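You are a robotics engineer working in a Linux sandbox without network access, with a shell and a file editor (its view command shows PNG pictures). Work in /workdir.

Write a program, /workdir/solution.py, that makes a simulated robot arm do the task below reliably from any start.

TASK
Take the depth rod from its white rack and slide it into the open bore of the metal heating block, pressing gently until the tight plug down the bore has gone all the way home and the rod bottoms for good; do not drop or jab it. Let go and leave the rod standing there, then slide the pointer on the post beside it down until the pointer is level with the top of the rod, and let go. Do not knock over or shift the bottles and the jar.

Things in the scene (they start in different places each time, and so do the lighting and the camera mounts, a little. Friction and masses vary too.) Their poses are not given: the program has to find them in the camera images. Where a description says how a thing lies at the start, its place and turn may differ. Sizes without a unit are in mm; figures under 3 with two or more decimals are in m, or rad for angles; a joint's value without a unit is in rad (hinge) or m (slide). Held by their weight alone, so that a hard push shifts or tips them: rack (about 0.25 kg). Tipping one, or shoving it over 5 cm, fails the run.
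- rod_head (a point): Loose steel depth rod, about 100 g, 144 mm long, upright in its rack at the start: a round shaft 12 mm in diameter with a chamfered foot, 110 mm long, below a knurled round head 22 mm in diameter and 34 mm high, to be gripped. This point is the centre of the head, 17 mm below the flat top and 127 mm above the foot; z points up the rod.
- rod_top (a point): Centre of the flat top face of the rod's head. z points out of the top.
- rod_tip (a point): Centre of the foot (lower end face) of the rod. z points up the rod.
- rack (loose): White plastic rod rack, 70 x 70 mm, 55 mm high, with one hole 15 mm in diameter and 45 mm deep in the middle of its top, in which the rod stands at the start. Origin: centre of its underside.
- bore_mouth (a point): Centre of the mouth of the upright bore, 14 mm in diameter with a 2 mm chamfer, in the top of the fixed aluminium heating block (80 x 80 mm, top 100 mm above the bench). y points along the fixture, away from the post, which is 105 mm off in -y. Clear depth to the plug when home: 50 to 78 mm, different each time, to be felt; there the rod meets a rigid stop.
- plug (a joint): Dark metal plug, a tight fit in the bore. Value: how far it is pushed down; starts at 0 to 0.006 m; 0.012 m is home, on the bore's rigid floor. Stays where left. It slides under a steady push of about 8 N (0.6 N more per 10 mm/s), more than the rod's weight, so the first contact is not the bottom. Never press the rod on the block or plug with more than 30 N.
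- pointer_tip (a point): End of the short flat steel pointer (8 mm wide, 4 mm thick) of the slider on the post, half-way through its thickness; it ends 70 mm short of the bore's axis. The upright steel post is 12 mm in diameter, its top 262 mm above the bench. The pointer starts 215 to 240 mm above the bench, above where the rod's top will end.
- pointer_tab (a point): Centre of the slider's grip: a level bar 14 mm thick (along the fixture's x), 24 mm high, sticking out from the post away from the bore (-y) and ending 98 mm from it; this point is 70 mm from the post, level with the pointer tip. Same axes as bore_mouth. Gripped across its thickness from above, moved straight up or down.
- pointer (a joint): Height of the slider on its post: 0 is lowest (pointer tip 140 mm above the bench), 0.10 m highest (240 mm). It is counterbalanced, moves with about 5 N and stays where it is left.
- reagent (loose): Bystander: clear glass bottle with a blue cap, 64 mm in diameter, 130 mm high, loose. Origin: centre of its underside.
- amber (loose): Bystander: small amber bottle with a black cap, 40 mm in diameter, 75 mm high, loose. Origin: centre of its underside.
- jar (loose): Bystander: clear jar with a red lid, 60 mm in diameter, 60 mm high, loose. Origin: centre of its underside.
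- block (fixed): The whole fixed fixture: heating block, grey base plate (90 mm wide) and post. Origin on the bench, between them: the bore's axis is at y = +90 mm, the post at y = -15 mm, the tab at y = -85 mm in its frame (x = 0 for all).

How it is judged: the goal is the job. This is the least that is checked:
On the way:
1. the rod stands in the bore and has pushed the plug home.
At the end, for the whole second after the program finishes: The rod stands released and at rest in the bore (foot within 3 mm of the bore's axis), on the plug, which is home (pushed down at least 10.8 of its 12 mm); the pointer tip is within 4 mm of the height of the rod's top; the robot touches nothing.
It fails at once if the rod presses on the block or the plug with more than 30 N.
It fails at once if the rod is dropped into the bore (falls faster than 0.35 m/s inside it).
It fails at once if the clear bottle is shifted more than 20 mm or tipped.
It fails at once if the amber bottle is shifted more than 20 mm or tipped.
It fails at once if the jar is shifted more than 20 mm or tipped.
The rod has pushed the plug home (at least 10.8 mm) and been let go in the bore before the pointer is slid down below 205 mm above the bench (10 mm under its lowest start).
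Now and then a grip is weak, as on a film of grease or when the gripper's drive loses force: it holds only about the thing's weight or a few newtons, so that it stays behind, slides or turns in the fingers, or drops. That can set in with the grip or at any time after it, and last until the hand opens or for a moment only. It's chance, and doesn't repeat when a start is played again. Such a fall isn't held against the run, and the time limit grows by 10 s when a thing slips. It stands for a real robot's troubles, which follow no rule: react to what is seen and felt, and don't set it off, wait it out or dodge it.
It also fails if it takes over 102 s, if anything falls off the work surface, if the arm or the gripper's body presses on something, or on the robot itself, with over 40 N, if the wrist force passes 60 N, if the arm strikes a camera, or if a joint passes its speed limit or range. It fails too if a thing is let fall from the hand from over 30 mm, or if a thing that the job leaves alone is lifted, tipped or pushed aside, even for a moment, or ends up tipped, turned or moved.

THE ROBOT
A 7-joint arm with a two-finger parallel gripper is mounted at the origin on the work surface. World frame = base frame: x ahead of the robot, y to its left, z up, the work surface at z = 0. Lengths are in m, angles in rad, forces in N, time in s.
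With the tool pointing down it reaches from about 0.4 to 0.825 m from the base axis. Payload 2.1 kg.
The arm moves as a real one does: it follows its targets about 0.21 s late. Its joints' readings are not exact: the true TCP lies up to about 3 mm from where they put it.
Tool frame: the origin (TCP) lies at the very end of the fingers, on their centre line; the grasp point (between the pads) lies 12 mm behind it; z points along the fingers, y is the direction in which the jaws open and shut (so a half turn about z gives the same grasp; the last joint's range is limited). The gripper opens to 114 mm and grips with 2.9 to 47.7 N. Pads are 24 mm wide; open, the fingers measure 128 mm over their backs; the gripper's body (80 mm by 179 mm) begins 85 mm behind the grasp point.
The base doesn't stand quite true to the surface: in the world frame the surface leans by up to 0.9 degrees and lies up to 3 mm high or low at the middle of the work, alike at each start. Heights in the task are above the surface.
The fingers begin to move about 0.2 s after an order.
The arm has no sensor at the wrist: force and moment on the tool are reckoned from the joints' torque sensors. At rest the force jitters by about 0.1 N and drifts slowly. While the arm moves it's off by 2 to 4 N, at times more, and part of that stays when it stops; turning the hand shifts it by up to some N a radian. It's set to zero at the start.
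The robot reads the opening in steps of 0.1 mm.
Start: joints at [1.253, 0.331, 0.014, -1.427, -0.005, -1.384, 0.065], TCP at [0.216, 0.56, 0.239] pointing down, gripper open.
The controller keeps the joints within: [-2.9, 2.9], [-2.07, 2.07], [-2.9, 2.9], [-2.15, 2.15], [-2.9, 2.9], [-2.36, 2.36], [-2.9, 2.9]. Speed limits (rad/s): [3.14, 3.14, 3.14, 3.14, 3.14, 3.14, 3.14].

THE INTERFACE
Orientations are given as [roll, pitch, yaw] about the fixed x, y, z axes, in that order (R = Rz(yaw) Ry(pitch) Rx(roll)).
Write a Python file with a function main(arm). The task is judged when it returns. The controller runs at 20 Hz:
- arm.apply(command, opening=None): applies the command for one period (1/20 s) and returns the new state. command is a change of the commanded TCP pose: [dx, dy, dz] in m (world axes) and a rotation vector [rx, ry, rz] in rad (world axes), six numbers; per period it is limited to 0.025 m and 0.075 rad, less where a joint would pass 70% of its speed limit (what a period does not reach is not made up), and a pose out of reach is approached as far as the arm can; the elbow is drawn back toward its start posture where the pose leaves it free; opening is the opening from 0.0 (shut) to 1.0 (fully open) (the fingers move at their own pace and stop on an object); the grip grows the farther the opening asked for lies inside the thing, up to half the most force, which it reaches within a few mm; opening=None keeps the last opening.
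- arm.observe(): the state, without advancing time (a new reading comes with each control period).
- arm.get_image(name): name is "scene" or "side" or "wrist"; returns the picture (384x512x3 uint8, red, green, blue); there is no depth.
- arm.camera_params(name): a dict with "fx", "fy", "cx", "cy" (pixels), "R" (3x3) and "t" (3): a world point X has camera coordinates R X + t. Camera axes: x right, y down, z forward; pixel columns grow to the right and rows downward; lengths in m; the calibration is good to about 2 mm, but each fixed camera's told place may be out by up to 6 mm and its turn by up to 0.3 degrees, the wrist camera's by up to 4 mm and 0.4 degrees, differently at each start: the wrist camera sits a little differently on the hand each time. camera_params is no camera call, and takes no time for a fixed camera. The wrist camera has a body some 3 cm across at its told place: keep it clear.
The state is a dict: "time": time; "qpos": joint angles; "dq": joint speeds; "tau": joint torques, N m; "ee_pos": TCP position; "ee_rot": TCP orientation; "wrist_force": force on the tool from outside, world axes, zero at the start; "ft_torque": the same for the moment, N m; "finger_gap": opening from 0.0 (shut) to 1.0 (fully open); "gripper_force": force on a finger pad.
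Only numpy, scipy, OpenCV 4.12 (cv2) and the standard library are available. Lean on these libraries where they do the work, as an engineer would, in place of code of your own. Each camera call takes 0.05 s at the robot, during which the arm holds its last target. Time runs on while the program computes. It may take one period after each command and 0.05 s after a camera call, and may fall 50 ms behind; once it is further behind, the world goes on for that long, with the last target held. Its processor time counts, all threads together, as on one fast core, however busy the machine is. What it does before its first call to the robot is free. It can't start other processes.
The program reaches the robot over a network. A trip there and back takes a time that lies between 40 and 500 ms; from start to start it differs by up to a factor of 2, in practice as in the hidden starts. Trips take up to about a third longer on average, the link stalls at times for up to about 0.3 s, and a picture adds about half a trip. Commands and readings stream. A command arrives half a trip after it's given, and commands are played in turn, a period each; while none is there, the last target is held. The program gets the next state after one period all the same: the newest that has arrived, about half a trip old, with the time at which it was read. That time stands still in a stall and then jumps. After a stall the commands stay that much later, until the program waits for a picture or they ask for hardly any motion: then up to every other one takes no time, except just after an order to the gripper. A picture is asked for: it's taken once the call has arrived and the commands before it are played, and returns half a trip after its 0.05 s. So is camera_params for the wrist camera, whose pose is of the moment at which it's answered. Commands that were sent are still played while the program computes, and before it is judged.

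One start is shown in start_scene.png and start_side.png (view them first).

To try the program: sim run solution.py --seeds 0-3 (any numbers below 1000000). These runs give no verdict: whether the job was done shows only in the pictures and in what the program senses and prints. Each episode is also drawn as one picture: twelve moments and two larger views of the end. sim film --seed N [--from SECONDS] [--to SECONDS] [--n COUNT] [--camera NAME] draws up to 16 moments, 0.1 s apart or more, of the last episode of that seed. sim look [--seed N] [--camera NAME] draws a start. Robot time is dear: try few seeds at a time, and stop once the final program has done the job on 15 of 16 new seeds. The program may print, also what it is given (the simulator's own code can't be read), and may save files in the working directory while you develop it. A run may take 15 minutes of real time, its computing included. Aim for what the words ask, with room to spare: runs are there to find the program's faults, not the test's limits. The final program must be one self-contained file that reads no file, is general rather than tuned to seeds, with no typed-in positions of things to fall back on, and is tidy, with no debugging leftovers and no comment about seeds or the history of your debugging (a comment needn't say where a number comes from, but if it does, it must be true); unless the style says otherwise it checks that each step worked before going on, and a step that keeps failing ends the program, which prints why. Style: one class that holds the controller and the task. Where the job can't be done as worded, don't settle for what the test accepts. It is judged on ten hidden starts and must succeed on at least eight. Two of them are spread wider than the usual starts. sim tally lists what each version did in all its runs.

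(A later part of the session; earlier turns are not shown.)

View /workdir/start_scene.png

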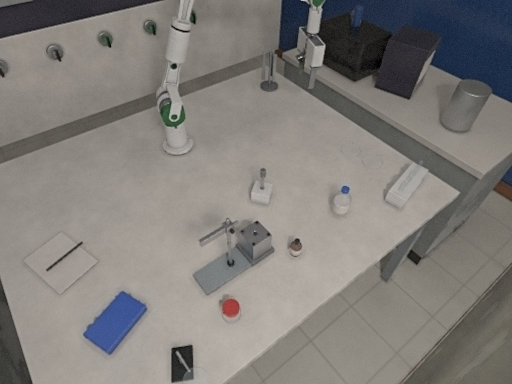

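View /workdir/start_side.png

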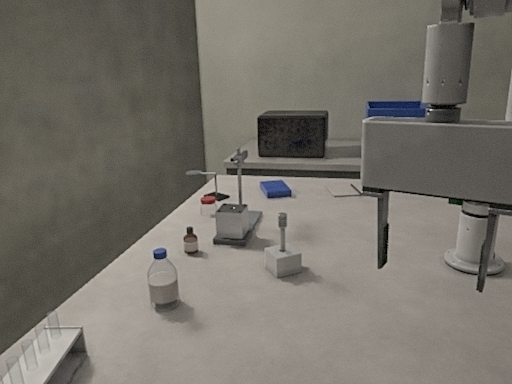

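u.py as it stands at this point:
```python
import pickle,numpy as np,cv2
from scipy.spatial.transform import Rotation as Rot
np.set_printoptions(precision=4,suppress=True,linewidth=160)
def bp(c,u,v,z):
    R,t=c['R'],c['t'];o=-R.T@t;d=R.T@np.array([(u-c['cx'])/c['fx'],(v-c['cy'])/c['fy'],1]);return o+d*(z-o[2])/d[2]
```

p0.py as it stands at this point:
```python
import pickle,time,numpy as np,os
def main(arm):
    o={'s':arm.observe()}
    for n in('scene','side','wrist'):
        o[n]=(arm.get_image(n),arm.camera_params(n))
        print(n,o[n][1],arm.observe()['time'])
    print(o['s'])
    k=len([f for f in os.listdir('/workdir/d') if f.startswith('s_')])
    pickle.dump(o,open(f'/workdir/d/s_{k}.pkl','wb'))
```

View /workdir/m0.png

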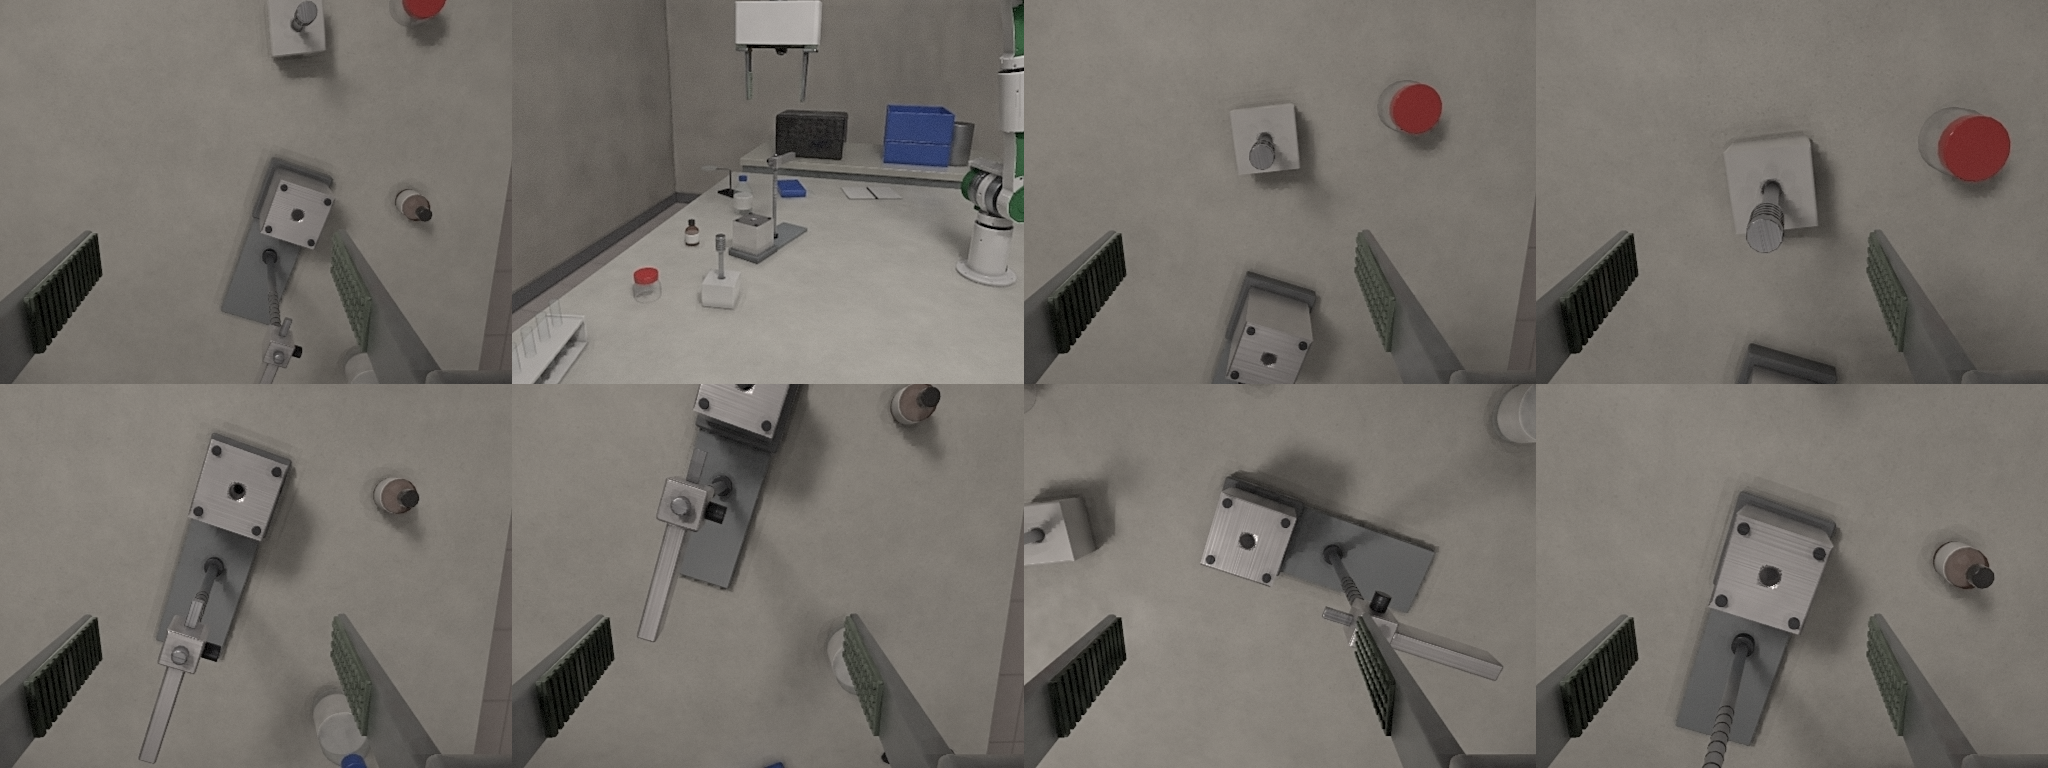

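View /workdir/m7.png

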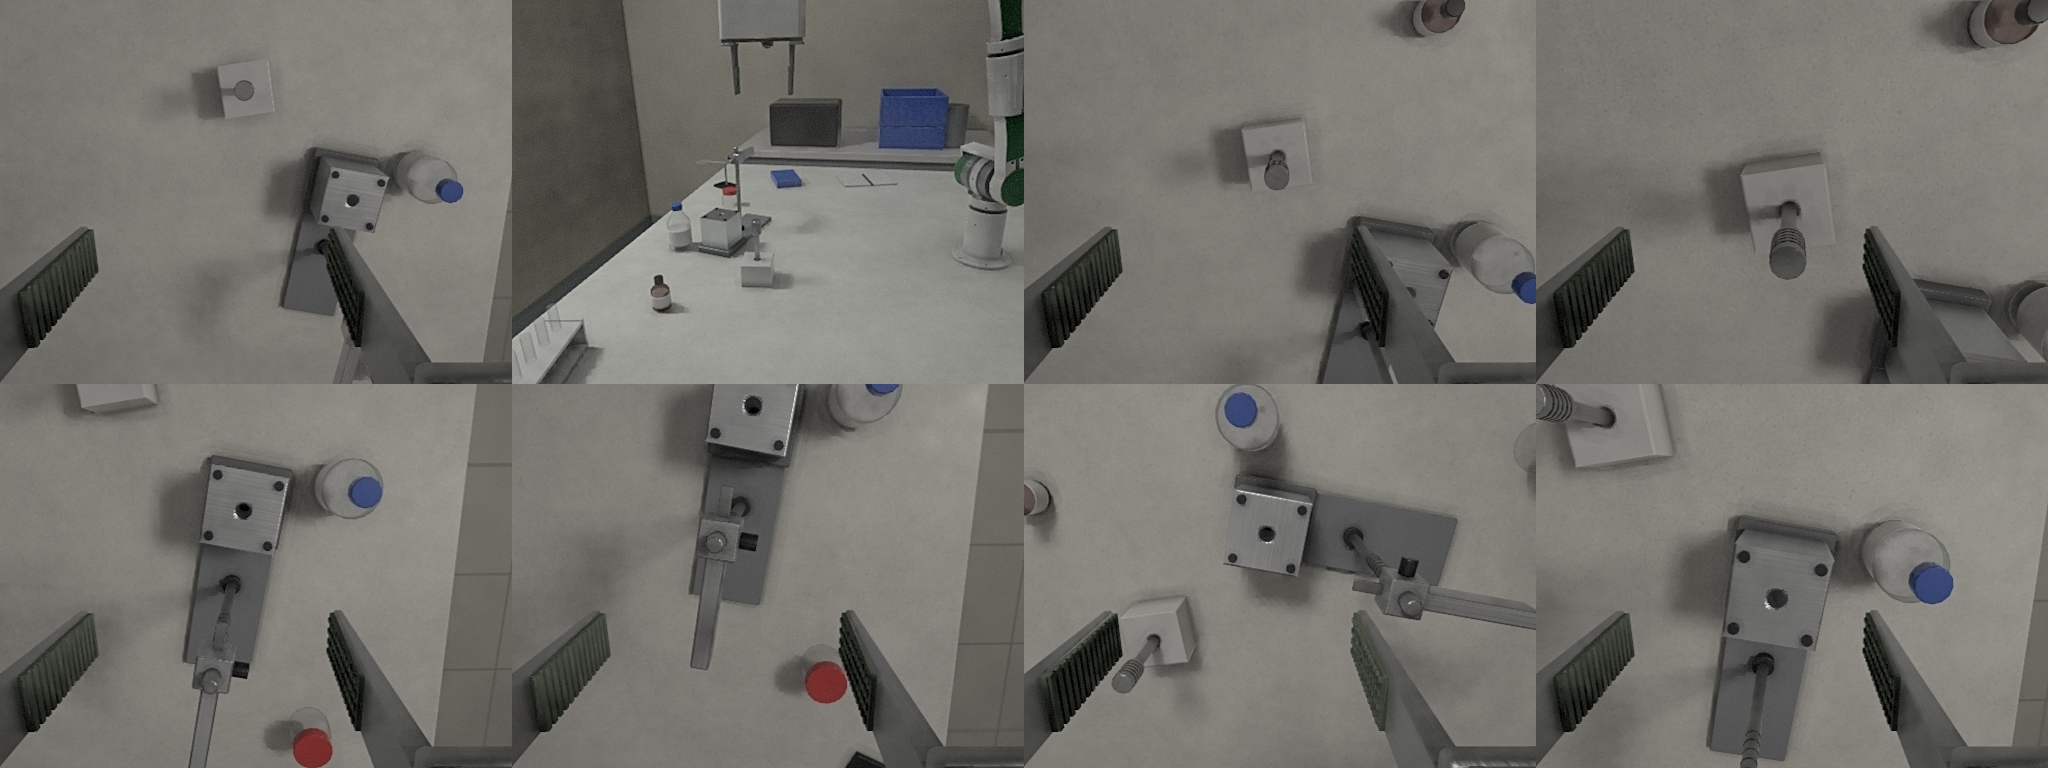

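```bash
cd /workdir; python3 -c "
from u import *
T=[]
for s,cs in ((0,[(3,(240,150)),(4,(235,200)),(8,(235,190)),(6,(165,130))]),(7,[(3,(250,160)),(4,(250,220)),(8,(240,210)),(6,(205,160))])):
  l,sh=pickle.load(open(f'd/v_{s}.pkl','rb'))
  T.append(np.hstack([cv2.resize(sh[i+1-1+ (1 if i>4 else 0)][1][...,::-1][y-64:y+64,x-64:x+64],None,fx=4,fy=4,interpolation=cv2.INTER_CUBIC) for i,(x,y) in [(a+ (1 if a<5 else 0)-0,b) for a,b in cs[:1]]+[(5,cs[1][1])][:0]]+[cv2.resize(sh[i][1][...,::-1][y-64:y+64,x-64:x+64],None,fx=4,fy=4,interpolation=cv2.INTER_CUBIC) for i,(x,y) in [(5,cs[1][1]),(9,cs[2][1]),(7,cs[3][1])]]))
cv2.imwrite('m.png',np.vstack(T))
l,sh=pickle.load(open('d/v_0.pkl','rb'))
for p,s in l[:110:2]: print(round(s['time'],3),p*1e3,(s['ee_pos']-p)*1e3,s['wrist_force'].round(1),s['ee_rot'])
for n,im,c,s in sh:
  if n=='wrist':
    Re=Rot.from_euler('xyz',s['ee_rot']).as_matrix()
    print(Re.T@(-c['R'].T@c['t']-s['ee_pos'])*1e3,Rot.from_matrix(Re.T@c['R'].T).as_euler('xyz',degrees=True),s['ee_rot'])
"
```

View /workdir/m.png

```text
0.45 [213.9329 560.8769 235.7544] [ 0.321  -0.0987  0.0241] [-0.2 -0.8  0.2] [-3.1363  0.004   1.2037]
1.1 [214.2328 560.4744 235.9349] [ 0.0211  0.3081 -0.1617] [-0.1 -0.7 -0. ] [-3.1363  0.004   1.2037]
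1.192 [216.5654 557.3429 237.3391] [-2.3153  3.4422 -1.5606] [-0.1 -0.7  0. ] [-3.1363  0.004   1.2037]
1.308 [221.0615 551.3073 240.0456] [-6.8135  9.4745 -4.2675] [-0.  -0.7  0.2] [-3.1363  0.004   1.2037]
1.408 [227.5443 542.6045 243.9481] [-13.2891  18.1771  -8.1706] [ 0.1 -0.6  0.1] [-3.1363  0.004   1.2037]
1.508 [235.8373 531.4716 248.9403] [-21.566   29.3021 -13.1677] [ 0.1 -0.6  0. ] [-3.1364  0.004   1.2036]
1.6 [245.7639 518.1457 254.9159] [-31.2234  42.5831 -18.9773] [-0.2 -0.1 -0.6] [-3.137   0.0035  1.2057]
1.7 [257.1475 502.8639 261.7686] [-41.0267  57.3611 -23.0233] [-0.5  0.3 -1.1] [-3.1383 -0.002   1.2104]
1.792 [269.8114 485.8633 269.392 ] [-50.6482  70.1981 -27.4956] [-0.5  1.5 -1.5] [-3.1391 -0.0034  1.2148]
1.883 [283.5792 467.3809 277.6799] [-58.3207  80.9765 -32.6907] [-0.6  1.4 -1.6] [-3.1409 -0.0027  1.2183]
2.008 [298.2741 447.6539 286.5259] [-62.989   87.4688 -36.0244] [-1.3  2.  -1.7] [ 3.1412 -0.002   1.2268]
2.108 [313.7195 426.9193 295.8237] [-68.8853  95.7601 -39.7364] [-1.5  1.7 -2.3] [ 3.1409 -0.0023  1.2364]
2.192 [329.739  405.4142 305.467 ] [-75.9538 105.527  -44.0217] [-1.   1.3 -0.9] [ 3.1406 -0.0025  1.2463]
2.308 [346.1557 383.3756 315.3496] [-78.2999 109.0275 -45.4666] [-1.4  1.9 -0.6] [ 3.1402 -0.0029  1.2624]
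2.4 [362.7933 361.0407 325.365 ] [-82.7495 115.2739 -48.1728] [-2.   1.6 -2. ] [ 3.1398 -0.0032  1.2766]
2.508 [379.475  338.6465 335.407 ] [-84.4024 117.7027 -49.2378] [-1.5  0.3 -1.7] [ 3.1394 -0.0034  1.2949]
2.608 [396.0242 316.4301 345.3693] [-86.4752 120.5359 -50.433 ] [-1.1  1.1 -1. ] [ 3.1391 -0.0036  1.3131]
2.7 [412.2644 294.6287 355.1455] [-88.8038 122.8485 -52.4751] [-2.4  1.  -1.7] [ 3.1392 -0.0023  1.3305]
2.808 [428.0189 273.4792 364.6294] [-88.2943 119.2287 -53.23  ] [-2.5  0.7 -1.6] [3.1412 0.0024 1.3522]
2.908 [443.1112 253.2187 373.7146] [-87.6041 116.8799 -52.6169] [-1.4  0.7 -1. ] [-3.1407  0.0042  1.3719]
2.992 [457.3646 234.0844 382.2948] [-88.112  117.5742 -52.9008] [-2.6  1.8 -1.4] [-3.1405  0.0038  1.3884]
3.1 [470.6025 216.3132 390.2638] [-83.3585 111.2294 -50.0916] [-2.   1.3 -1.1] [-3.1403  0.0031  1.409 ]
3.208 [482.6483 200.1424 397.5151] [-77.3136 103.1342 -46.5843] [-2.8  0.8 -1.3] [-3.1405  0.0017  1.4283]
3.283 [493.3255 185.809  403.9425] [-75.8408 101.0348 -44.6688] [-3.2  1.6 -0.2] [ 3.1406 -0.001   1.4417]
3.408 [502.4574 173.5499 409.4397] [-66.8837  86.8831 -37.7232] [-4.3  1.4 -1.1] [ 3.1414 -0.0011  1.4648]
3.5 [509.8674 163.6025 413.9004] [-61.5818  78.5832 -34.0118] [-4.   2.2 -0.5] [-3.1409 -0.0008  1.4809]
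3.592 [515.3789 156.2036 417.2182] [-54.7053  68.9768 -29.655 ] [-3.2  1.8 -1.4] [-3.141  -0.0012  1.4959]
3.708 [518.8153 151.5904 419.2868] [-43.6445  53.7194 -22.7743] [-3.2  1.  -1.1] [-3.1411 -0.0017  1.5136]
3.808 [520. 150. 420.] [-33.7386  40.0763 -16.6346] [-3.4  0.2 -1. ] [-3.1413 -0.002   1.527 ]
3.9 [520. 150. 420.] [-24.7744  27.5797 -11.1254] [-3.6  0.8 -0.8] [-3.1415 -0.0022  1.5374]
4.008 [520. 150. 420.] [-15.7464  14.222   -5.5827] [-4.   1.7 -0.5] [ 3.1412 -0.0018  1.5459]
4.1 [520. 150. 420.] [-9.4249  6.3049 -1.8943] [-3.9  1.4 -0.9] [ 3.14   -0.0023  1.5523]
4.208 [520. 150. 420.] [-3.6079  1.3551  0.8248] [-3.4  1.7 -1. ] [ 3.1384 -0.0033  1.5597]
4.292 [520. 150. 420.] [-1.0067 -0.1829  1.812 ] [-3.1  1.  -1.1] [ 3.1381 -0.0042  1.5638]
4.4 [520. 150. 420.] [ 0.7141 -0.7126  2.3582] [-4.1  0.7 -2. ] [ 3.1378 -0.0046  1.5672]
5.942 [520. 150. 420.] [ 2.3817 -1.1954  2.8005] [-4.   0.1 -1.2] [ 3.1363 -0.0042  1.5687]
6.067 [522.0692 153.7408 416.64  ] [ 0.3115 -4.9476  6.1529] [-4.   0.1 -1.1] [ 3.1363 -0.0042  1.5686]
6.158 [527.6856 163.8944 407.52  ] [ -5.3016 -15.0872  15.2799] [-4.   0.2 -1.2] [ 3.1363 -0.0042  1.5687]
6.267 [535.9624 178.8576 394.08  ] [-13.5753 -30.0621  28.7123] [-4.   0.1 -1.2] [ 3.1363 -0.0042  1.5686]
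6.35 [546.0128 197.0272 377.76  ] [-23.6275 -48.2233  45.0216] [-4.   0.2 -1.1] [ 3.1363 -0.0042  1.5686]
6.467 [556.95 216.8  360.  ] [-34.1542 -67.4167  62.4097] [-4.3 -0.1 -0.8] [ 3.1356 -0.0043  1.5682]
6.567 [567.8872 236.5728 342.24  ] [-43.3075 -83.9008  78.582 ] [-4.8 -0.7 -0.1] [ 3.1324 -0.0056  1.5674]
6.667 [577.9376 254.7424 325.92  ] [-48.2098 -94.7013  87.4284] [-4.   0.3  0.4] [ 3.1321 -0.0054  1.5652]
6.767 [586.2144 269.7056 312.48  ] [-49.031  -96.6016  88.6209] [-4.7 -0.6 -0.6] [ 3.1336 -0.0051  1.5649]
6.867 [591.8308 279.8592 303.36  ] [-45.4738 -89.9973  82.4071] [-4.6  1.2 -0. ] [ 3.135  -0.0045  1.5655]
6.958 [593.9 283.6 300. ] [-38.9763 -76.8343  69.1592] [-4.6 -0.8  0.4] [ 3.1384 -0.0031  1.5662]
7.067 [593.9 283.6 300. ] [-28.632  -56.3778  49.1735] [-4.4  0.2 -0.3] [-3.1413 -0.0017  1.5662]
7.167 [593.9 283.6 300. ] [-18.7727 -38.2142  32.8196] [-3.3  0.5  0.8] [ 3.1415 -0.0019  1.5661]
7.233 [593.9 283.6 300. ] [-11.9555 -26.9197  23.2162] [-2.8  0.8 -1.1] [ 3.1382 -0.0037  1.5666]
7.358 [593.9 283.6 300. ] [ -3.9954 -11.3621  10.6399] [-3.6 -0.5 -0.6] [ 3.1375 -0.004   1.569 ]
7.467 [593.9 283.6 300. ] [-1.0634 -3.3692  5.5508] [-2.7 -0.7 -1.2] [ 3.1372 -0.0046  1.5715]
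7.558 [593.9 283.6 300. ] [ 0.7496 -1.7211  4.1521] [-2.6  0.1 -0.3] [ 3.136  -0.0043  1.5704]
8.558 [593.9    283.9368 297.9791] [ 2.7021 -1.3753  5.0883] [-2.4  0.7 -0.1] [ 3.1359 -0.0044  1.5686]
8.642 [593.9    286.3037 283.7779] [ 2.7392 -3.7175 19.2907] [-2.6  0.6 -0.2] [ 3.1358 -0.0045  1.5686]
8.758 [593.9    290.1999 260.4005] [ 2.766  -7.5929 42.6736] [-2.5  0.6 -0.2] [ 3.1357 -0.0045  1.5686]
[  83.9536   22.6957 -179.9754] [-16.1263   0.0159  90.022 ] [ 3.136  -0.0043  1.5687]
[  83.9203   22.6499 -179.9043] [-16.1307   0.0047  90.0247] [ 3.136  -0.0044  1.5686]
[  84.0018   22.6233 -179.8998] [-16.1286   0.0095  90.0178] [ 3.1363 -0.0042  1.5688]
[  83.9456   22.6604 -179.8991] [-16.1281   0.0087  90.0219] [ 3.1363 -0.0042  1.5687]
[  83.9331   22.6473 -179.8974] [-16.1265   0.0023  90.0253] [ 3.1369 -0.0043  1.5689]
[  84.016    22.6417 -179.7041] [-16.1451   0.0125  90.0229] [ 3.1363 -0.0048 -0.0022]
[  83.9325   22.6648 -179.9138] [-16.1281   0.0106  90.0243] [ 3.1365 -0.0042  1.5687]
```

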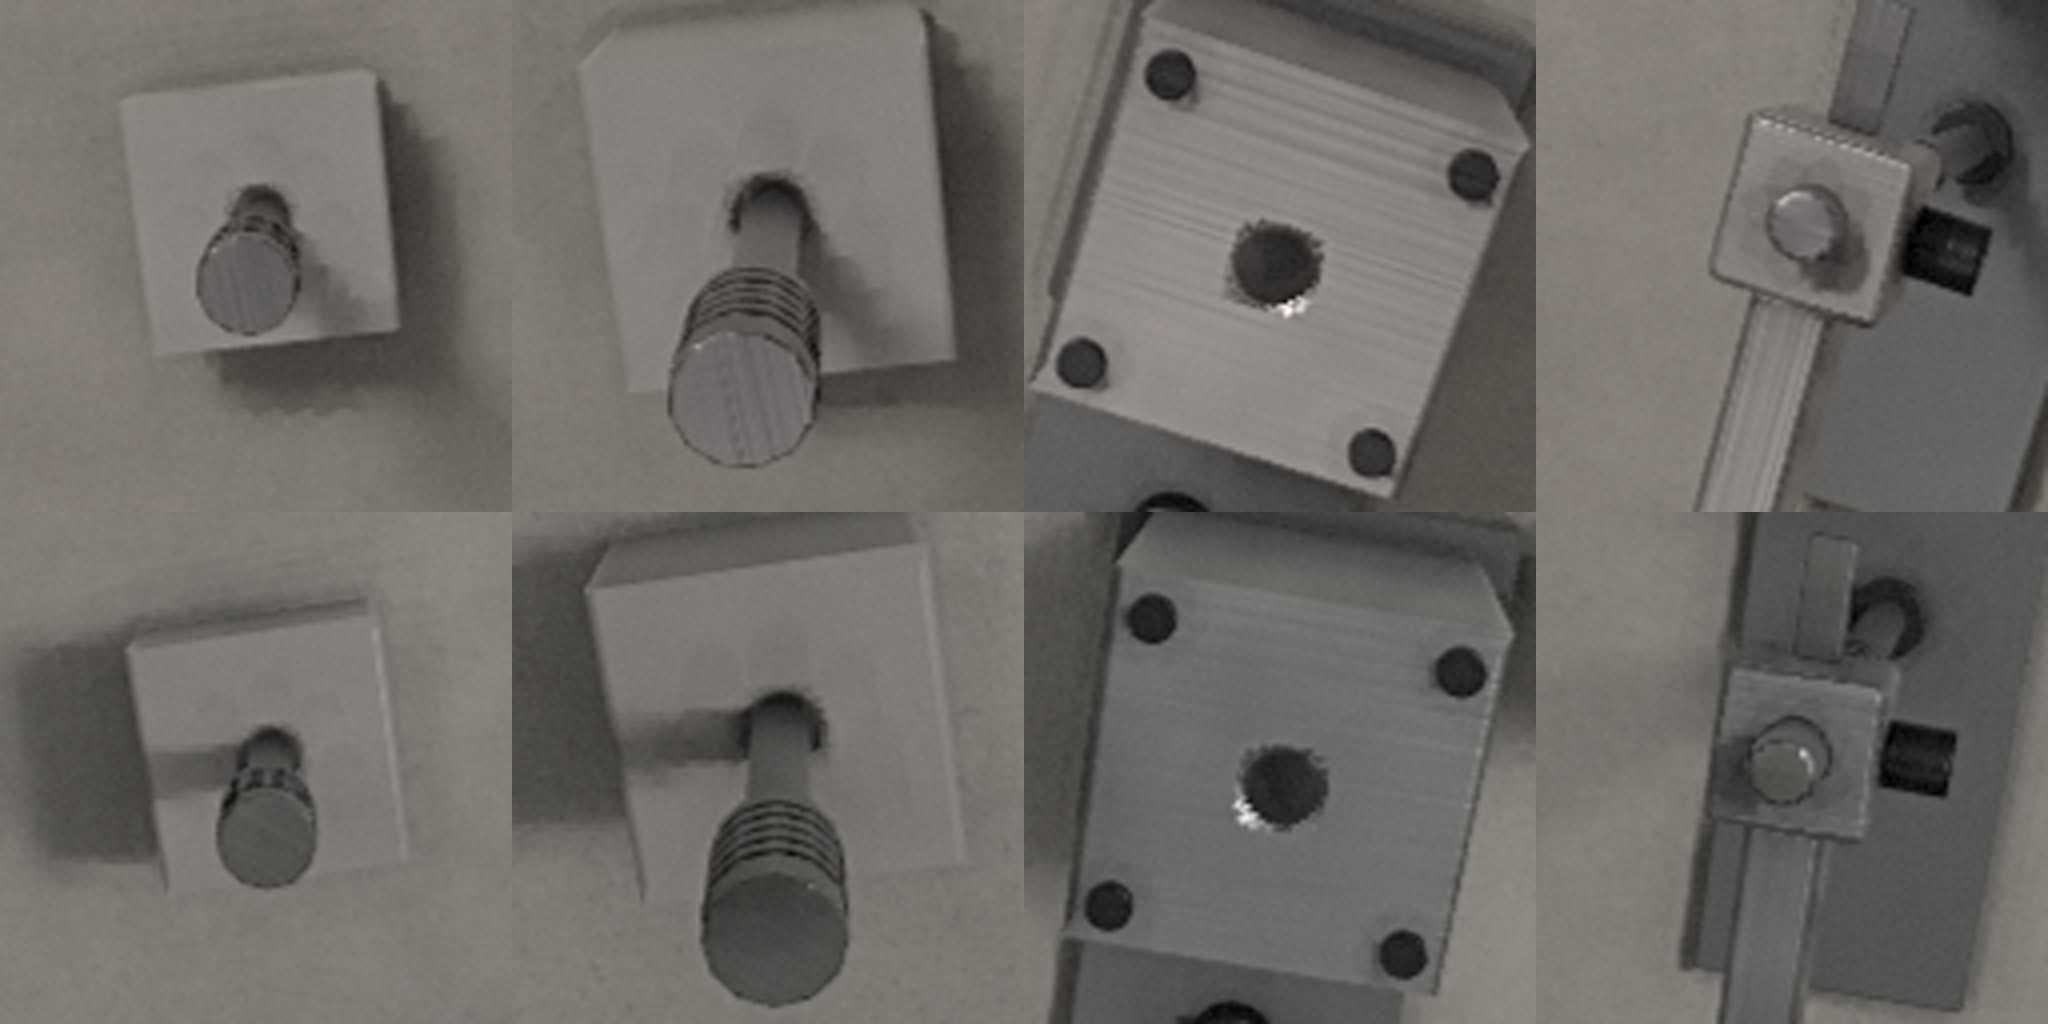

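```bash
cd /workdir; cat > t1.py <<'E'
from u import *
from scipy.optimize import least_squares
import itertools
def blobs(im,c):
    g=cv2.GaussianBlur(im.astype(np.float32).mean(2),(0,0),0.6)
    L=np.log(g+8)
    cl=cv2.morphologyEx(L,cv2.MORPH_CLOSE,cv2.getStructuringElement(cv2.MORPH_ELLIPSE,(25,25)))
    d=cl-L
    n,lab,st,ce=cv2.connectedComponentsWithStats((d>0.4).astype(np.uint8))
    out=[]
    for i in range(1,n):
        x,y,w,h,a=st[i]
        if a>15 and a>0.6*w*h and 0.6<w/h<1.6: out.append((*ce[i],a))
    return np.array(out)
for s,b in ((0,(.594,.0584)),(7,(.6608,.0978))):
  l,sh=pickle.load(open(f'd/v_{s}.pkl','rb'))
  V=[]
  for n,im,c,st in sh:
    if n!='wrist':continue
    B=blobs(im,c)
    P=np.array([bp(c,u,v,.1) for u,v,a in B]);r=np.linalg.norm(P[:,:2]-b,axis=1)
    k=r<.06
    print(k.sum(),P[k].mean(0)*1e3 if k.any() else '',B[k,2])
    if k.sum()==5:
      ctr=P[k].mean(0);k&=np.linalg.norm(P-ctr,axis=1)>.02
      a=np.arctan2(*(P[k]-ctr)[:,1::-1].T);V.append((c,B[k,:2][np.argsort(a)]))
  def res(x):
    Q=Rot.from_rotvec(x[3:6]).apply(np.array([[-1,-1,0],[1,-1,0],[1,1,0],[-1,1,0]])*x[6])+x[:3]
    r=[]
    for c,uv in V:
      X=Rot.from_rotvec(x[10:13]).apply(Q@c['R'].T+c['t'])+x[7:10]
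      r.append((X[:,:2]/X[:,2:]*c['fx']+[c['cx'],c['cy']]-uv).ravel()/.2)
    return np.r_[np.concatenate(r),x[7:10]/.0025,x[10:13]/.004]
  o=least_squares(res,[*b,.1,0,0,-.2,.031,0,0,0,0,0,0],x_scale=1e-3)
  print(o.x*1e3,'\n',np.sqrt(np.diag(np.linalg.inv(o.jac.T@o.jac)))*1e3,'\n',(o.fun[:-6]*.2).reshape(-1,8).round(2))
E
python3 t1.py
```

```text
5 [600.8666  46.6989 100.    ] [ 39.  45. 118.  41.  40.]
4 [599.0119  56.3406 100.    ] [ 59.  62. 147.  60.]
Traceback (most recent call last):
  File "/workdir/t1.py", line 21, in <module>
    P=np.array([bp(c,u,v,.1) for u,v,a in B]);r=np.linalg.norm(P[:,:2]-b,axis=1)
                                                               ~^^^^^^
IndexError: too many indices for array: array is 1-dimensional, but 2 were indexed
```

```bash
cd /workdir; cat >> u.py <<'E'
from scipy.ndimage import map_coordinates
from scipy.optimize import least_squares
def proj(c,X):
    Y=X@c['R'].T+c['t'];return Y[...,:2]/Y[...,2:]*[c['fx'],c['fy']]+[c['cx'],c['cy']]
def rect(im,c,ctr,z,half,res,yaw=0):
    a=np.arange(-half,half+res/2,res);X,Y=np.meshgrid(a,a)
    X,Y=X*np.cos(yaw)-Y*np.sin(yaw)+ctr[0],X*np.sin(yaw)+Y*np.cos(yaw)+ctr[1]
    uv=proj(c,np.stack([X,Y,0*X+z],-1)).astype(np.float32)
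    return cv2.remap(im,uv,None,cv2.INTER_CUBIC),X,Y
E
cat > t1.py <<'E'
from u import *
def spots(im,c,b):
    L=np.log(im.astype(np.float32).mean(2)+8)
    I,X,Y=rect(L,c,b,.1,.07,.001)
    I=cv2.GaussianBlur(I,(0,0),.8)
    sh=lambda r:np.array([cv2.warpAffine(I,np.float32([[1,0,r*np.cos(a)],[0,1,r*np.sin(a)]]),I.shape) for a in np.arange(8)*np.pi/4])
    S=sh(6.5).min(0)-sh(2).max(0)
    k=(S==cv2.dilate(S,np.ones((9,9))))&(S>.2)
    out=[]
    for x,y,s in zip(X[k],Y[k],S[k]):
        p=np.array([x,y])
        for it in range(3):
          J,XX,YY=rect(im.astype(np.float32).mean(2),c,p,.1,.0065,.00025)
          r=np.hypot(XX-p[0],YY-p[1]);lo=np.median(J[r<.0025]);hi=np.median(J[(r>.0055)&(r<.0065)])
          w=np.clip((hi-J)/(hi-lo)*2-.5,0,1)*(r<.006);p=np.array([(w*XX).sum(),(w*YY).sum()])/w.sum()
        out.append((*p,s,np.sqrt(w.sum()/np.pi)*.25))
    return np.array(out).reshape(-1,4)
for s,b in ((0,(.594,.0584)),(7,(.6608,.0978))):
  l,sh=pickle.load(open(f'd/v_{s}.pkl','rb'))
  V=[]
  for n,im,c,st in sh:
    if n!='wrist':continue
    P=spots(im,c,b)
    if len(P)<4:continue
    ctr=P[:,:2].mean(0);r=np.linalg.norm(P[:,:2]-ctr,axis=1);P=P[(r>.035)&(r<.055)]
    print(len(P),P[:,:2].mean(0)*1e3,P[:,2],P[:,3])
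    if len(P)==4:
      a=np.arctan2(*(P[:,:2]-ctr)[:,::-1].T);P=P[np.argsort(a)];V.append((c,proj(c,np.c_[P[:,:2],[.1]*4])))
  def res(x):
    Q=Rot.from_rotvec(x[3:6]).apply(np.array([[-1,-1,0],[1,-1,0],[1,1,0],[-1,1,0]])*x[6])+x[:3]
    r=[]
    for c,uv in V:
      X=Rot.from_rotvec(x[10:13]).apply(Q@c['R'].T+c['t'])+x[7:10]
      r.append((X[:,:2]/X[:,2:]*c['fx']+[c['cx'],c['cy']]-uv).ravel()/.2)
    return np.r_[np.concatenate(r),x[7:10]/.0025,x[10:13]/.004]
  o=least_squares(res,[*b,.1,0,0,-.2,.031,0,0,0,0,0,0],x_scale=1e-3)
  print(o.x*1e3,'\n',np.sqrt(np.diag(np.linalg.inv(o.jac.T@o.jac)))*1e3,'\n',(o.fun[:-6]*.2).reshape(-1,8).round(2))
E
python3 t1.py
```

```text
4 [600.9594  46.3529] [0.6594 0.7299 0.7109 0.8512] [5.0834 5.1614 5.0294 4.8755]
4 [599.0544  47.6672] [0.705  0.6419 0.6382 0.699 ] [5.0515 5.1576 5.1309 5.0204]
4 [596.8755  49.6438] [0.7059 0.6052 0.6282 0.6863] [5.0904 5.1663 5.1701 5.1075]
4 [599.8514  47.5319] [0.3736 0.4852 0.6097 0.6314] [5.3774 5.4665 5.3024 5.1766]
[ 599.4753   49.6464  102.9546   -5.996     7.6434 -340.5297   31.0154    0.3999   -1.188    -0.3258   -6.824     0.4463   -9.251 ] 
 [0.0901 0.0942 2.5446 6.9359 6.9969 1.6915 0.0565 0.3301 0.7485 2.4109 0.755  0.7642 1.1562] 
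 [[ 0.02 -0.06 -0.06 -0.05 -0.12 -0.05  0.01  0.01]
 [ 0.2  -0.06  0.1   0.04 -0.07 -0.02  0.11  0.02]
 [-0.02 -0.05 -0.01 -0.11  0.07  0.03 -0.05  0.14]
 [-0.15 -0.   -0.06  0.13  0.05  0.   -0.04 -0.02]]
2 [671.613   67.7286] [0.6344 0.73  ] [5.0631 5.1297]
Traceback (most recent call last):
  File "/workdir/t1.py", line 36, in <module>
    o=least_squares(res,[*b,.1,0,0,-.2,.031,0,0,0,0,0,0],x_scale=1e-3)
  File "/workdir/t1.py", line 35, in res
    return np.r_[np.concatenate(r),x[7:10]/.0025,x[10:13]/.004]
                 ~~~~~~~~~~~~~~^^^
ValueError: need at least one array to concatenate
```

```bash
cd /workdir; rm d/s_*; cat > p0.py <<'E'
import pickle,os
def main(arm):
    o={n:(arm.get_image(n),arm.camera_params(n)) for n in('scene','side')}
    k='%d'%(o['scene'][1]['fx']*1e4)
    print(k)
    pickle.dump(o,open(f'/workdir/d/s_{k}.pkl','wb'))
E
sim run p0.py --seeds 0-19 > o.txt; python3 - <<'E'
import re,os
t=open('/workdir/o.txt').read()
for s,k in re.findall(r'seed (\d+): ran.*?printed:\s+(\d+)',t,re.S): os.rename(f'/workdir/d/s_{k}.pkl',f'/workdir/d/f_{s}.pkl')
E
grep ran o.txt | tr '\n' ' '; python3 -c "
from u import *
im=[pickle.load(open(f'd/f_{s}.pkl','rb'))['side'][0][110:350,100:420,::-1] for s in range(20)]
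cv2.imwrite('m.png',cv2.resize(np.vstack([np.hstack(im[i:i+5]) for i in range(0,20,5)]),None,fx=1.25,fy=1.25))"
```

View /workdir/m.png

```text
seed 0: ran (2.41 s) seed 1: ran (2.06 s) seed 2: ran (2.46 s) seed 3: ran (2.45 s) seed 4: ran (2.04 s) seed 5: ran (2.22 s) seed 6: ran (2.23 s) seed 7: ran (2.08 s) seed 8: ran (2.25 s) seed 9: ran (2.11 s) seed 10: ran (2.45 s) seed 11: ran (2.17 s) seed 12: ran (2.37 s) seed 13: ran (2.11 s) seed 14: ran (2.3 s) seed 15: ran (2.06 s) seed 16: ran (2.33 s) seed 17: ran (2.23 s) seed 18: ran (2.34 s) seed 19: ran (2.33 s) 
Traceback (most recent call last):
  File "<stdin>", line 3, in <module>
FileNotFoundError: [Errno 2] No such file or directory: '/workdir/d/s_3462684.pkl' -> '/workdir/d/f_1.pkl'
Traceback (most recent call last):
  File "<string>", line 3, in <module>
    im=[pickle.load(open(f'd/f_{s}.pkl','rb'))['side'][0][110:350,100:420,::-1] for s in range(20)]
                    ~~~~^^^^^^^^^^^^^^^^^^^^^
FileNotFoundError: [Errno 2] No such file or directory: 'd/f_1.pkl'
```

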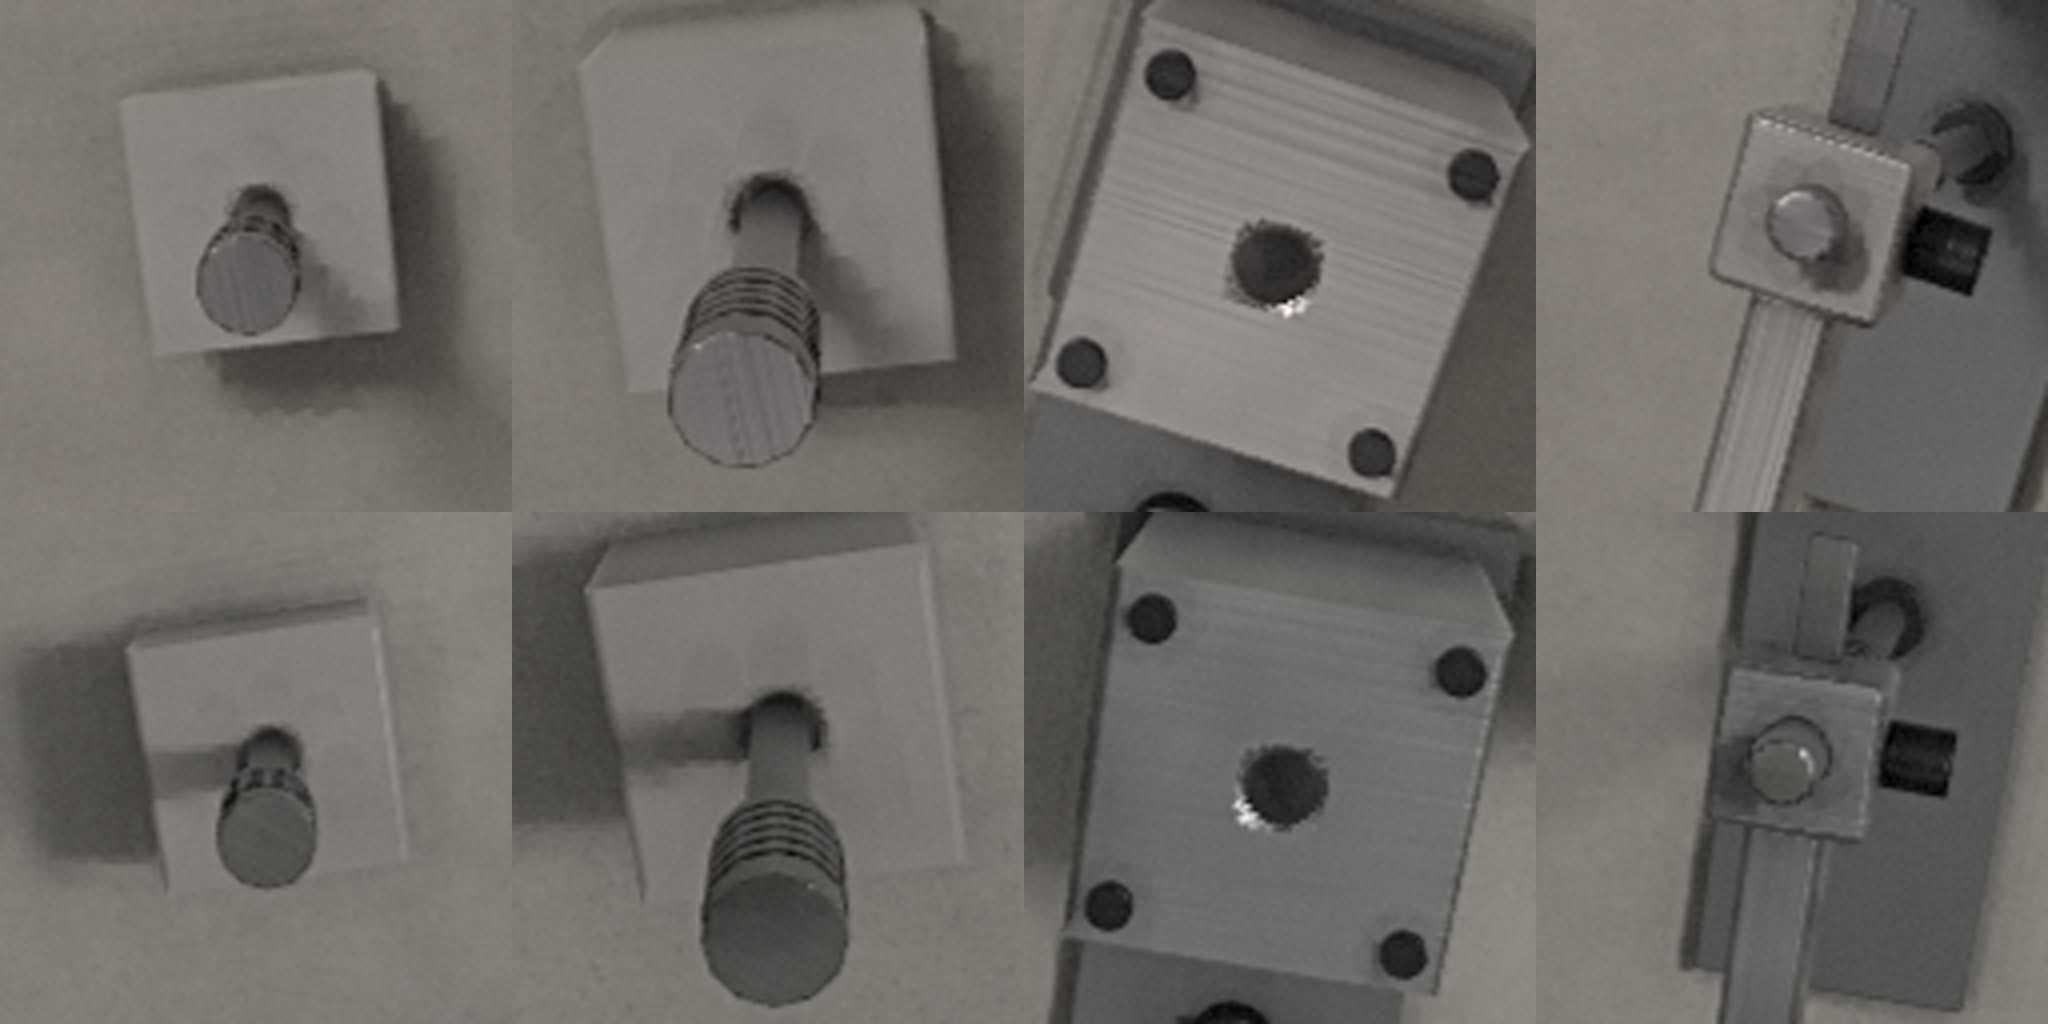

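```bash
cd /workdir; rm d/f_*; sed -i "s/o\['scene'\]\[1\]\['fx'\]\*1e4/o['scene'][1]['t'][2]*1e8/" p0.py
sim run p0.py --seeds 0-15 > o.txt; python3 - <<'E'
import re,os
t=open('/workdir/o.txt').read()
for s,k in re.findall(r'seed (\d+): ran.*?printed:\s+(\d+)',t,re.S): os.rename(f'/workdir/d/s_{k}.pkl',f'/workdir/d/f_{s}.pkl')
E
python3 -c "
from u import *
im=[pickle.load(open(f'd/f_{s}.pkl','rb'))['side'][0][110:350,100:420,::-1] for s in range(16)]
cv2.imwrite('m.png',cv2.resize(np.vstack([np.hstack(im[i:i+4]) for i in range(0,16,4)]),None,fx=1.5,fy=1.5))"
```

View /workdir/m.png

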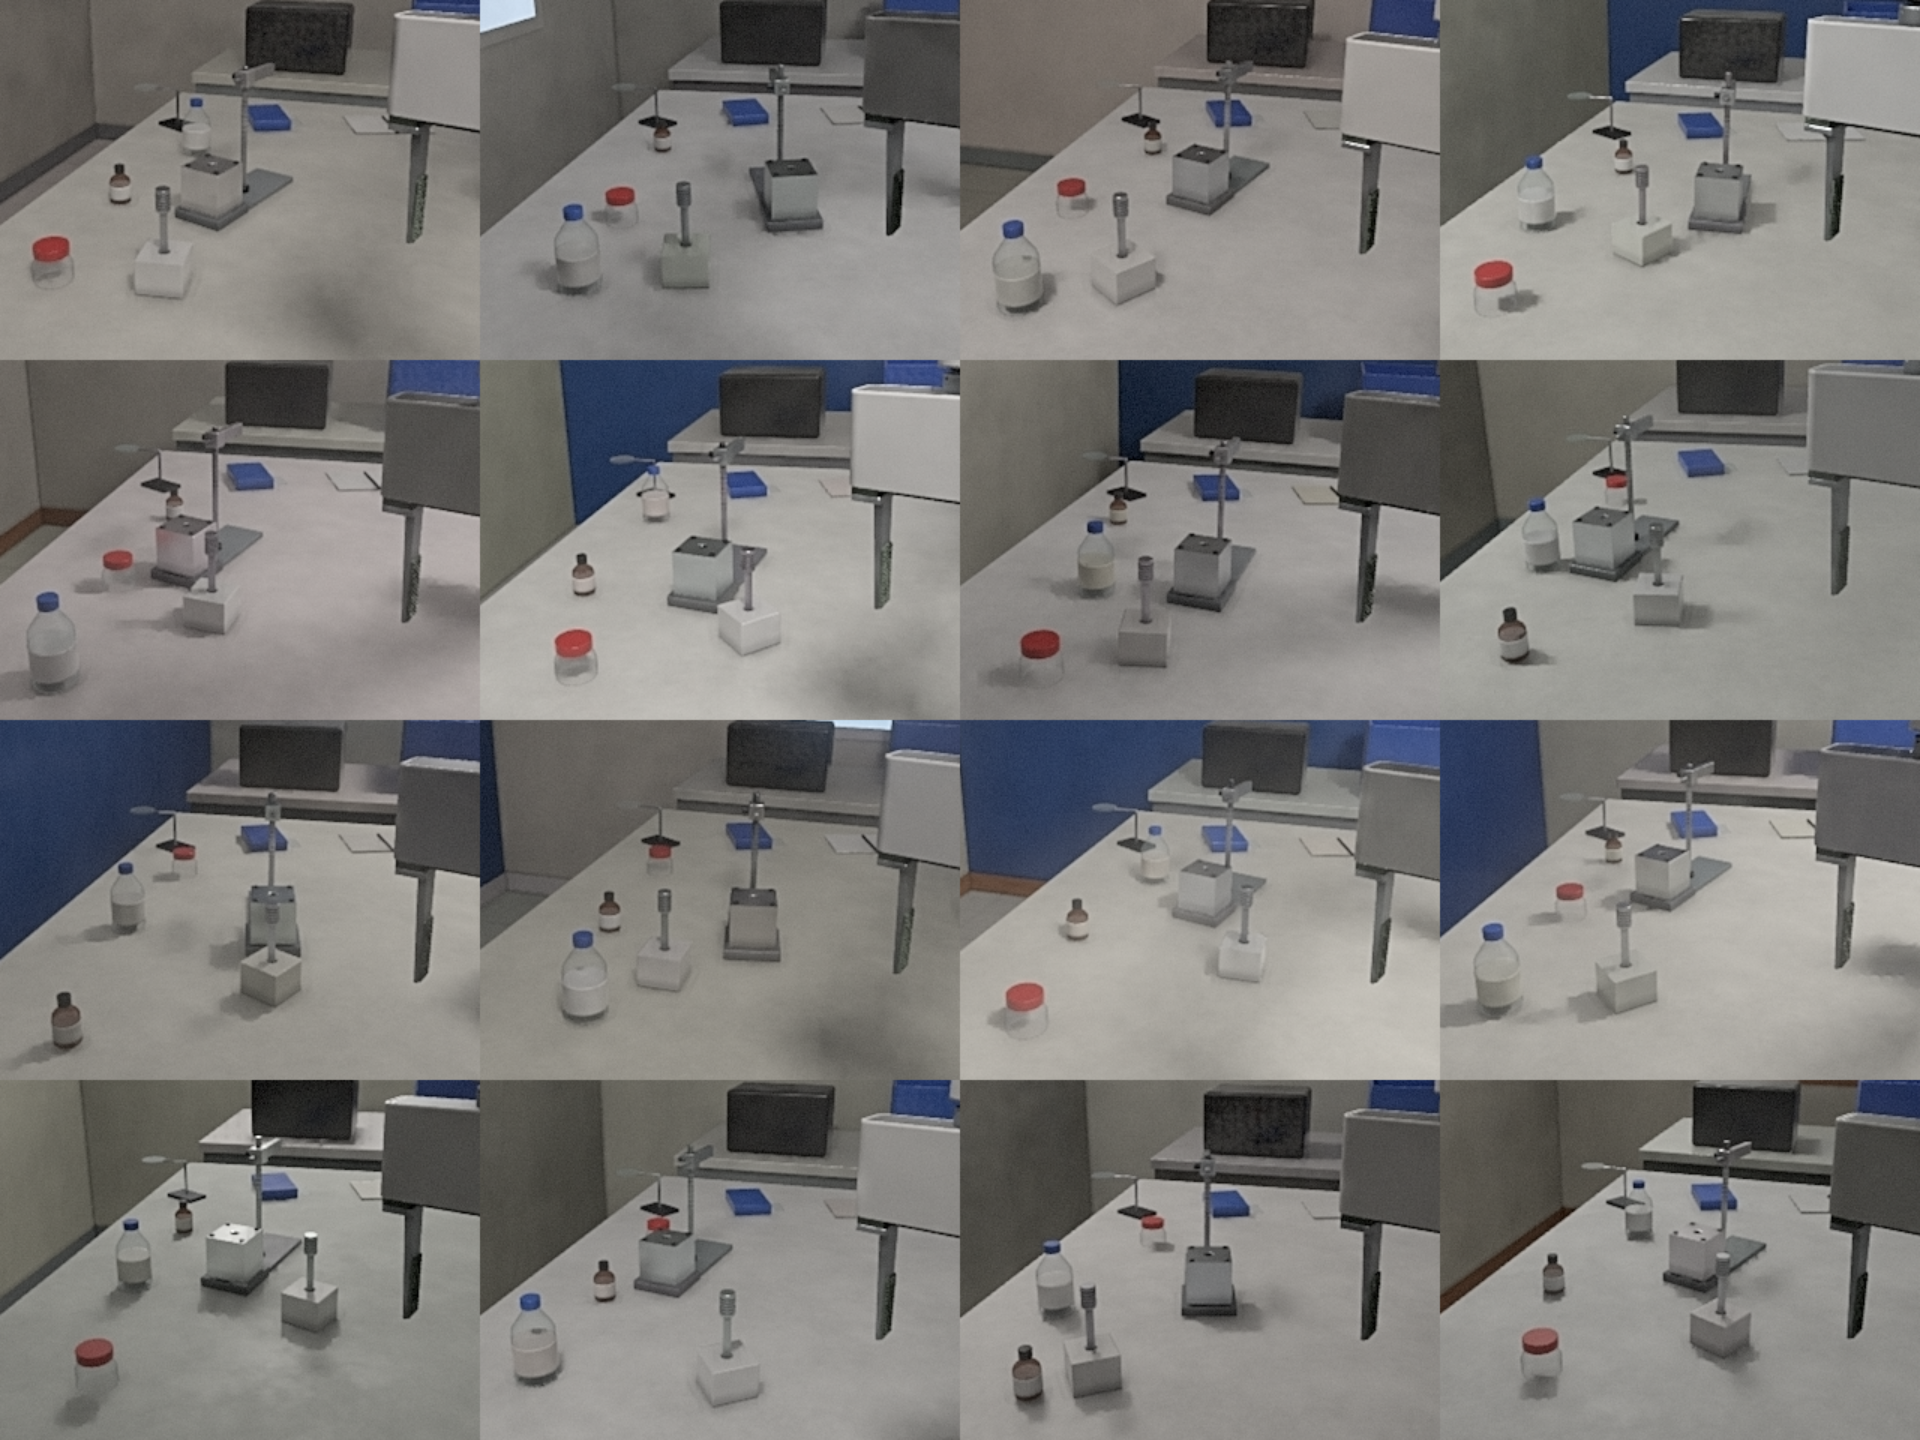

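```bash
cd /workdir; cat > t2.py <<'E'
from u import *
import time
res=.002
xs=np.arange(.3,.85,res);ys=np.arange(-.35,.55,res)
def plan(I,c,z):
    K=np.array([[c['fx'],0,c['cx']],[0,c['fy'],c['cy']],[0,0,1]])
    H=K@np.c_[c['R'],c['t']]@np.array([[res,0,xs[0]],[0,res,ys[0]],[0,0,z],[0,0,1]])
    return cv2.warpPerspective(I,H,(len(xs),len(ys)),flags=cv2.INTER_LINEAR|cv2.WARP_INVERSE_MAP,borderMode=cv2.BORDER_REPLICATE)
def sh(I,d): return cv2.warpAffine(I,np.float32([[1,0,-d[0]/res],[0,1,-d[1]/res]]),I.shape[::-1],borderMode=cv2.BORDER_REPLICATE)
def peaks(S,n=3):
    S=S.copy();o=[]
    for _ in range(n):
        i,j=np.unravel_index(S.argmax(),S.shape);o.append((xs[j],ys[i],S[i,j],i,j));cv2.circle(S,(int(j),int(i)),20,-9,-1)
    return o
for s in range(16):
    o=pickle.load(open(f'd/f_{s}.pkl','rb'));t0=time.time()
    L={n:np.log(o[n][0].astype(np.float32).mean(2)+8) for n in o};c=o['scene'][1]
    top=plan(L['scene'],c,.1)
    spot=np.min([sh(top,.008*np.array([np.cos(a),np.sin(a)])) for a in np.arange(8)*np.pi/4],0)-top
    spot=np.clip(cv2.dilate(spot,np.ones((3,3))),0,.35)
    pl=plan(L['scene'],c,.01);dark=np.clip(cv2.blur(np.median(pl)-pl,(15,15)),0,.35)
    yaws=np.radians(np.arange(0,360,4));A=[]
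    for a in yaws:
        R=np.array([[np.cos(a),-np.sin(a)],[np.sin(a),np.cos(a)]])
        A.append(spot+sum(sh(spot,R@d) for d in np.array([[1,1],[1,-1],[-1,1],[-1,-1]])*.031)+sh(dark,R@[0,-.16])+sh(dark,R@[0,-.2]))
    A=np.array(A);pk=peaks(A.max(0));b=pk[0];yaw=yaws[A[:,b[3],b[4]].argmax()]
    t1=time.time()
    S=0;SS=[]
    for n in o:
        w=11 if n=='scene' else 17
        g=cv2.GaussianBlur(L[n],(0,0),.7)
        r=np.clip(cv2.morphologyEx(g,cv2.MORPH_BLACKHAT,np.ones((1,w))),0,.3)
        m=lambda zs:np.mean([plan(r,o[n][1],z) for z in zs],0)
        q=m(np.arange(.06,.15,.01))-.5*m([.175,.19,.205])-.5*m([.0,.015,.03])
        SS.append(cv2.dilate(q,np.ones((7,7))))
        S=S+(SS[-1]*.5 if n=='side' else q)
    X,Y=np.meshgrid(xs,ys);fy=-(X-b[0])*np.sin(yaw)+(Y-b[1])*np.cos(yaw);fx=(X-b[0])*np.cos(yaw)+(Y-b[1])*np.sin(yaw)
    S[(abs(fx)<.07)&(fy<.07)&(fy>-.26)]=-1
    print(s,np.array(b[:3]),round(pk[1][2],2),round(np.degrees(yaw)),'|',*[np.array(p[:3]).round(3) for p in peaks(S)],round(t1-t0,2),round(time.time()-t1,2))
E
python3 t2.py
```

```text
0 [0.59   0.06   2.0437] 1.4 340 | [0.604 0.294 0.424] [ 0.714 -0.256  0.256] [0.67  0.266 0.231] 0.19 0.02
1 [0.422  0.048  2.0457] 1.56 16 | [0.562 0.264 0.445] [0.494 0.056 0.281] [0.54  0.298 0.221] 0.16 0.02
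2 [ 0.56  -0.008  2.45 ] 1.61 340 | [0.608 0.31  0.442] [ 0.612 -0.088  0.311] [ 0.768 -0.248  0.289] 0.16 0.02
3 [0.462 0.014 2.45 ] 1.59 4 | [0.562 0.174 0.446] [ 0.384 -0.048  0.253] [0.59  0.094 0.243] 0.16 0.02
4 [0.62   0.036  2.0567] 1.38 348 | [0.538 0.184 0.414] [ 0.762 -0.242  0.233] [0.694 0.412 0.216] 0.16 0.02
5 [0.558 0.1   2.45 ] 1.49 352 | [0.46  0.218 0.408] [ 0.774 -0.274  0.283] [0.488 0.188 0.245] 0.16 0.02
6 [0.518  0.068  2.2496] 1.4 172 | [0.7   0.106 0.222] [ 0.578 -0.072  0.204] [0.44  0.016 0.202] 0.16 0.02
7 [0.666  0.076  2.3496] 1.39 348 | [0.528 0.222 0.364] [0.778 0.548 0.251] [0.578 0.038 0.246] 0.16 0.02
8 [0.502  0.036  2.2958] 1.46 12 | [0.476 0.194 0.296] [0.778 0.034 0.212] [0.77  0.33  0.203] 0.16 0.02
9 [0.484  0.082  2.4072] 1.43 12 | [0.61  0.216 0.417] [0.632 0.134 0.228] [0.59  0.252 0.215] 0.16 0.02
10 [ 0.566  -0.066   1.9866] 1.4 348 | [0.46  0.136 0.4  ] [ 0.714 -0.218  0.219] [0.468 0.074 0.207] 0.16 0.02
11 [ 0.588 -0.086  2.189] 1.75 344 | [0.562 0.268 0.392] [0.722 0.352 0.226] [ 0.78  -0.278  0.223] 0.16 0.02
12 [0.584  0.02   2.0095] 1.23 348 | [0.43  0.13  0.418] [0.666 0.03  0.268] [0.816 0.072 0.263] 0.17 0.02
13 [ 0.664 -0.01   2.45 ] 1.53 352 | [0.472 0.306 0.4  ] [ 0.726 -0.086  0.342] [ 0.732 -0.132  0.214] 0.16 0.02
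14 [0.528  0.04   2.1231] 1.32 12 | [0.638 0.322 0.424] [0.62  0.358 0.226] [0.73  0.344 0.178] 0.16 0.02
15 [ 0.546 -0.046  2.45 ] 1.44 340 | [ 0.772 -0.234  0.383] [0.454 0.188 0.331] [ 0.64  -0.048  0.236] 0.16 0.02
```

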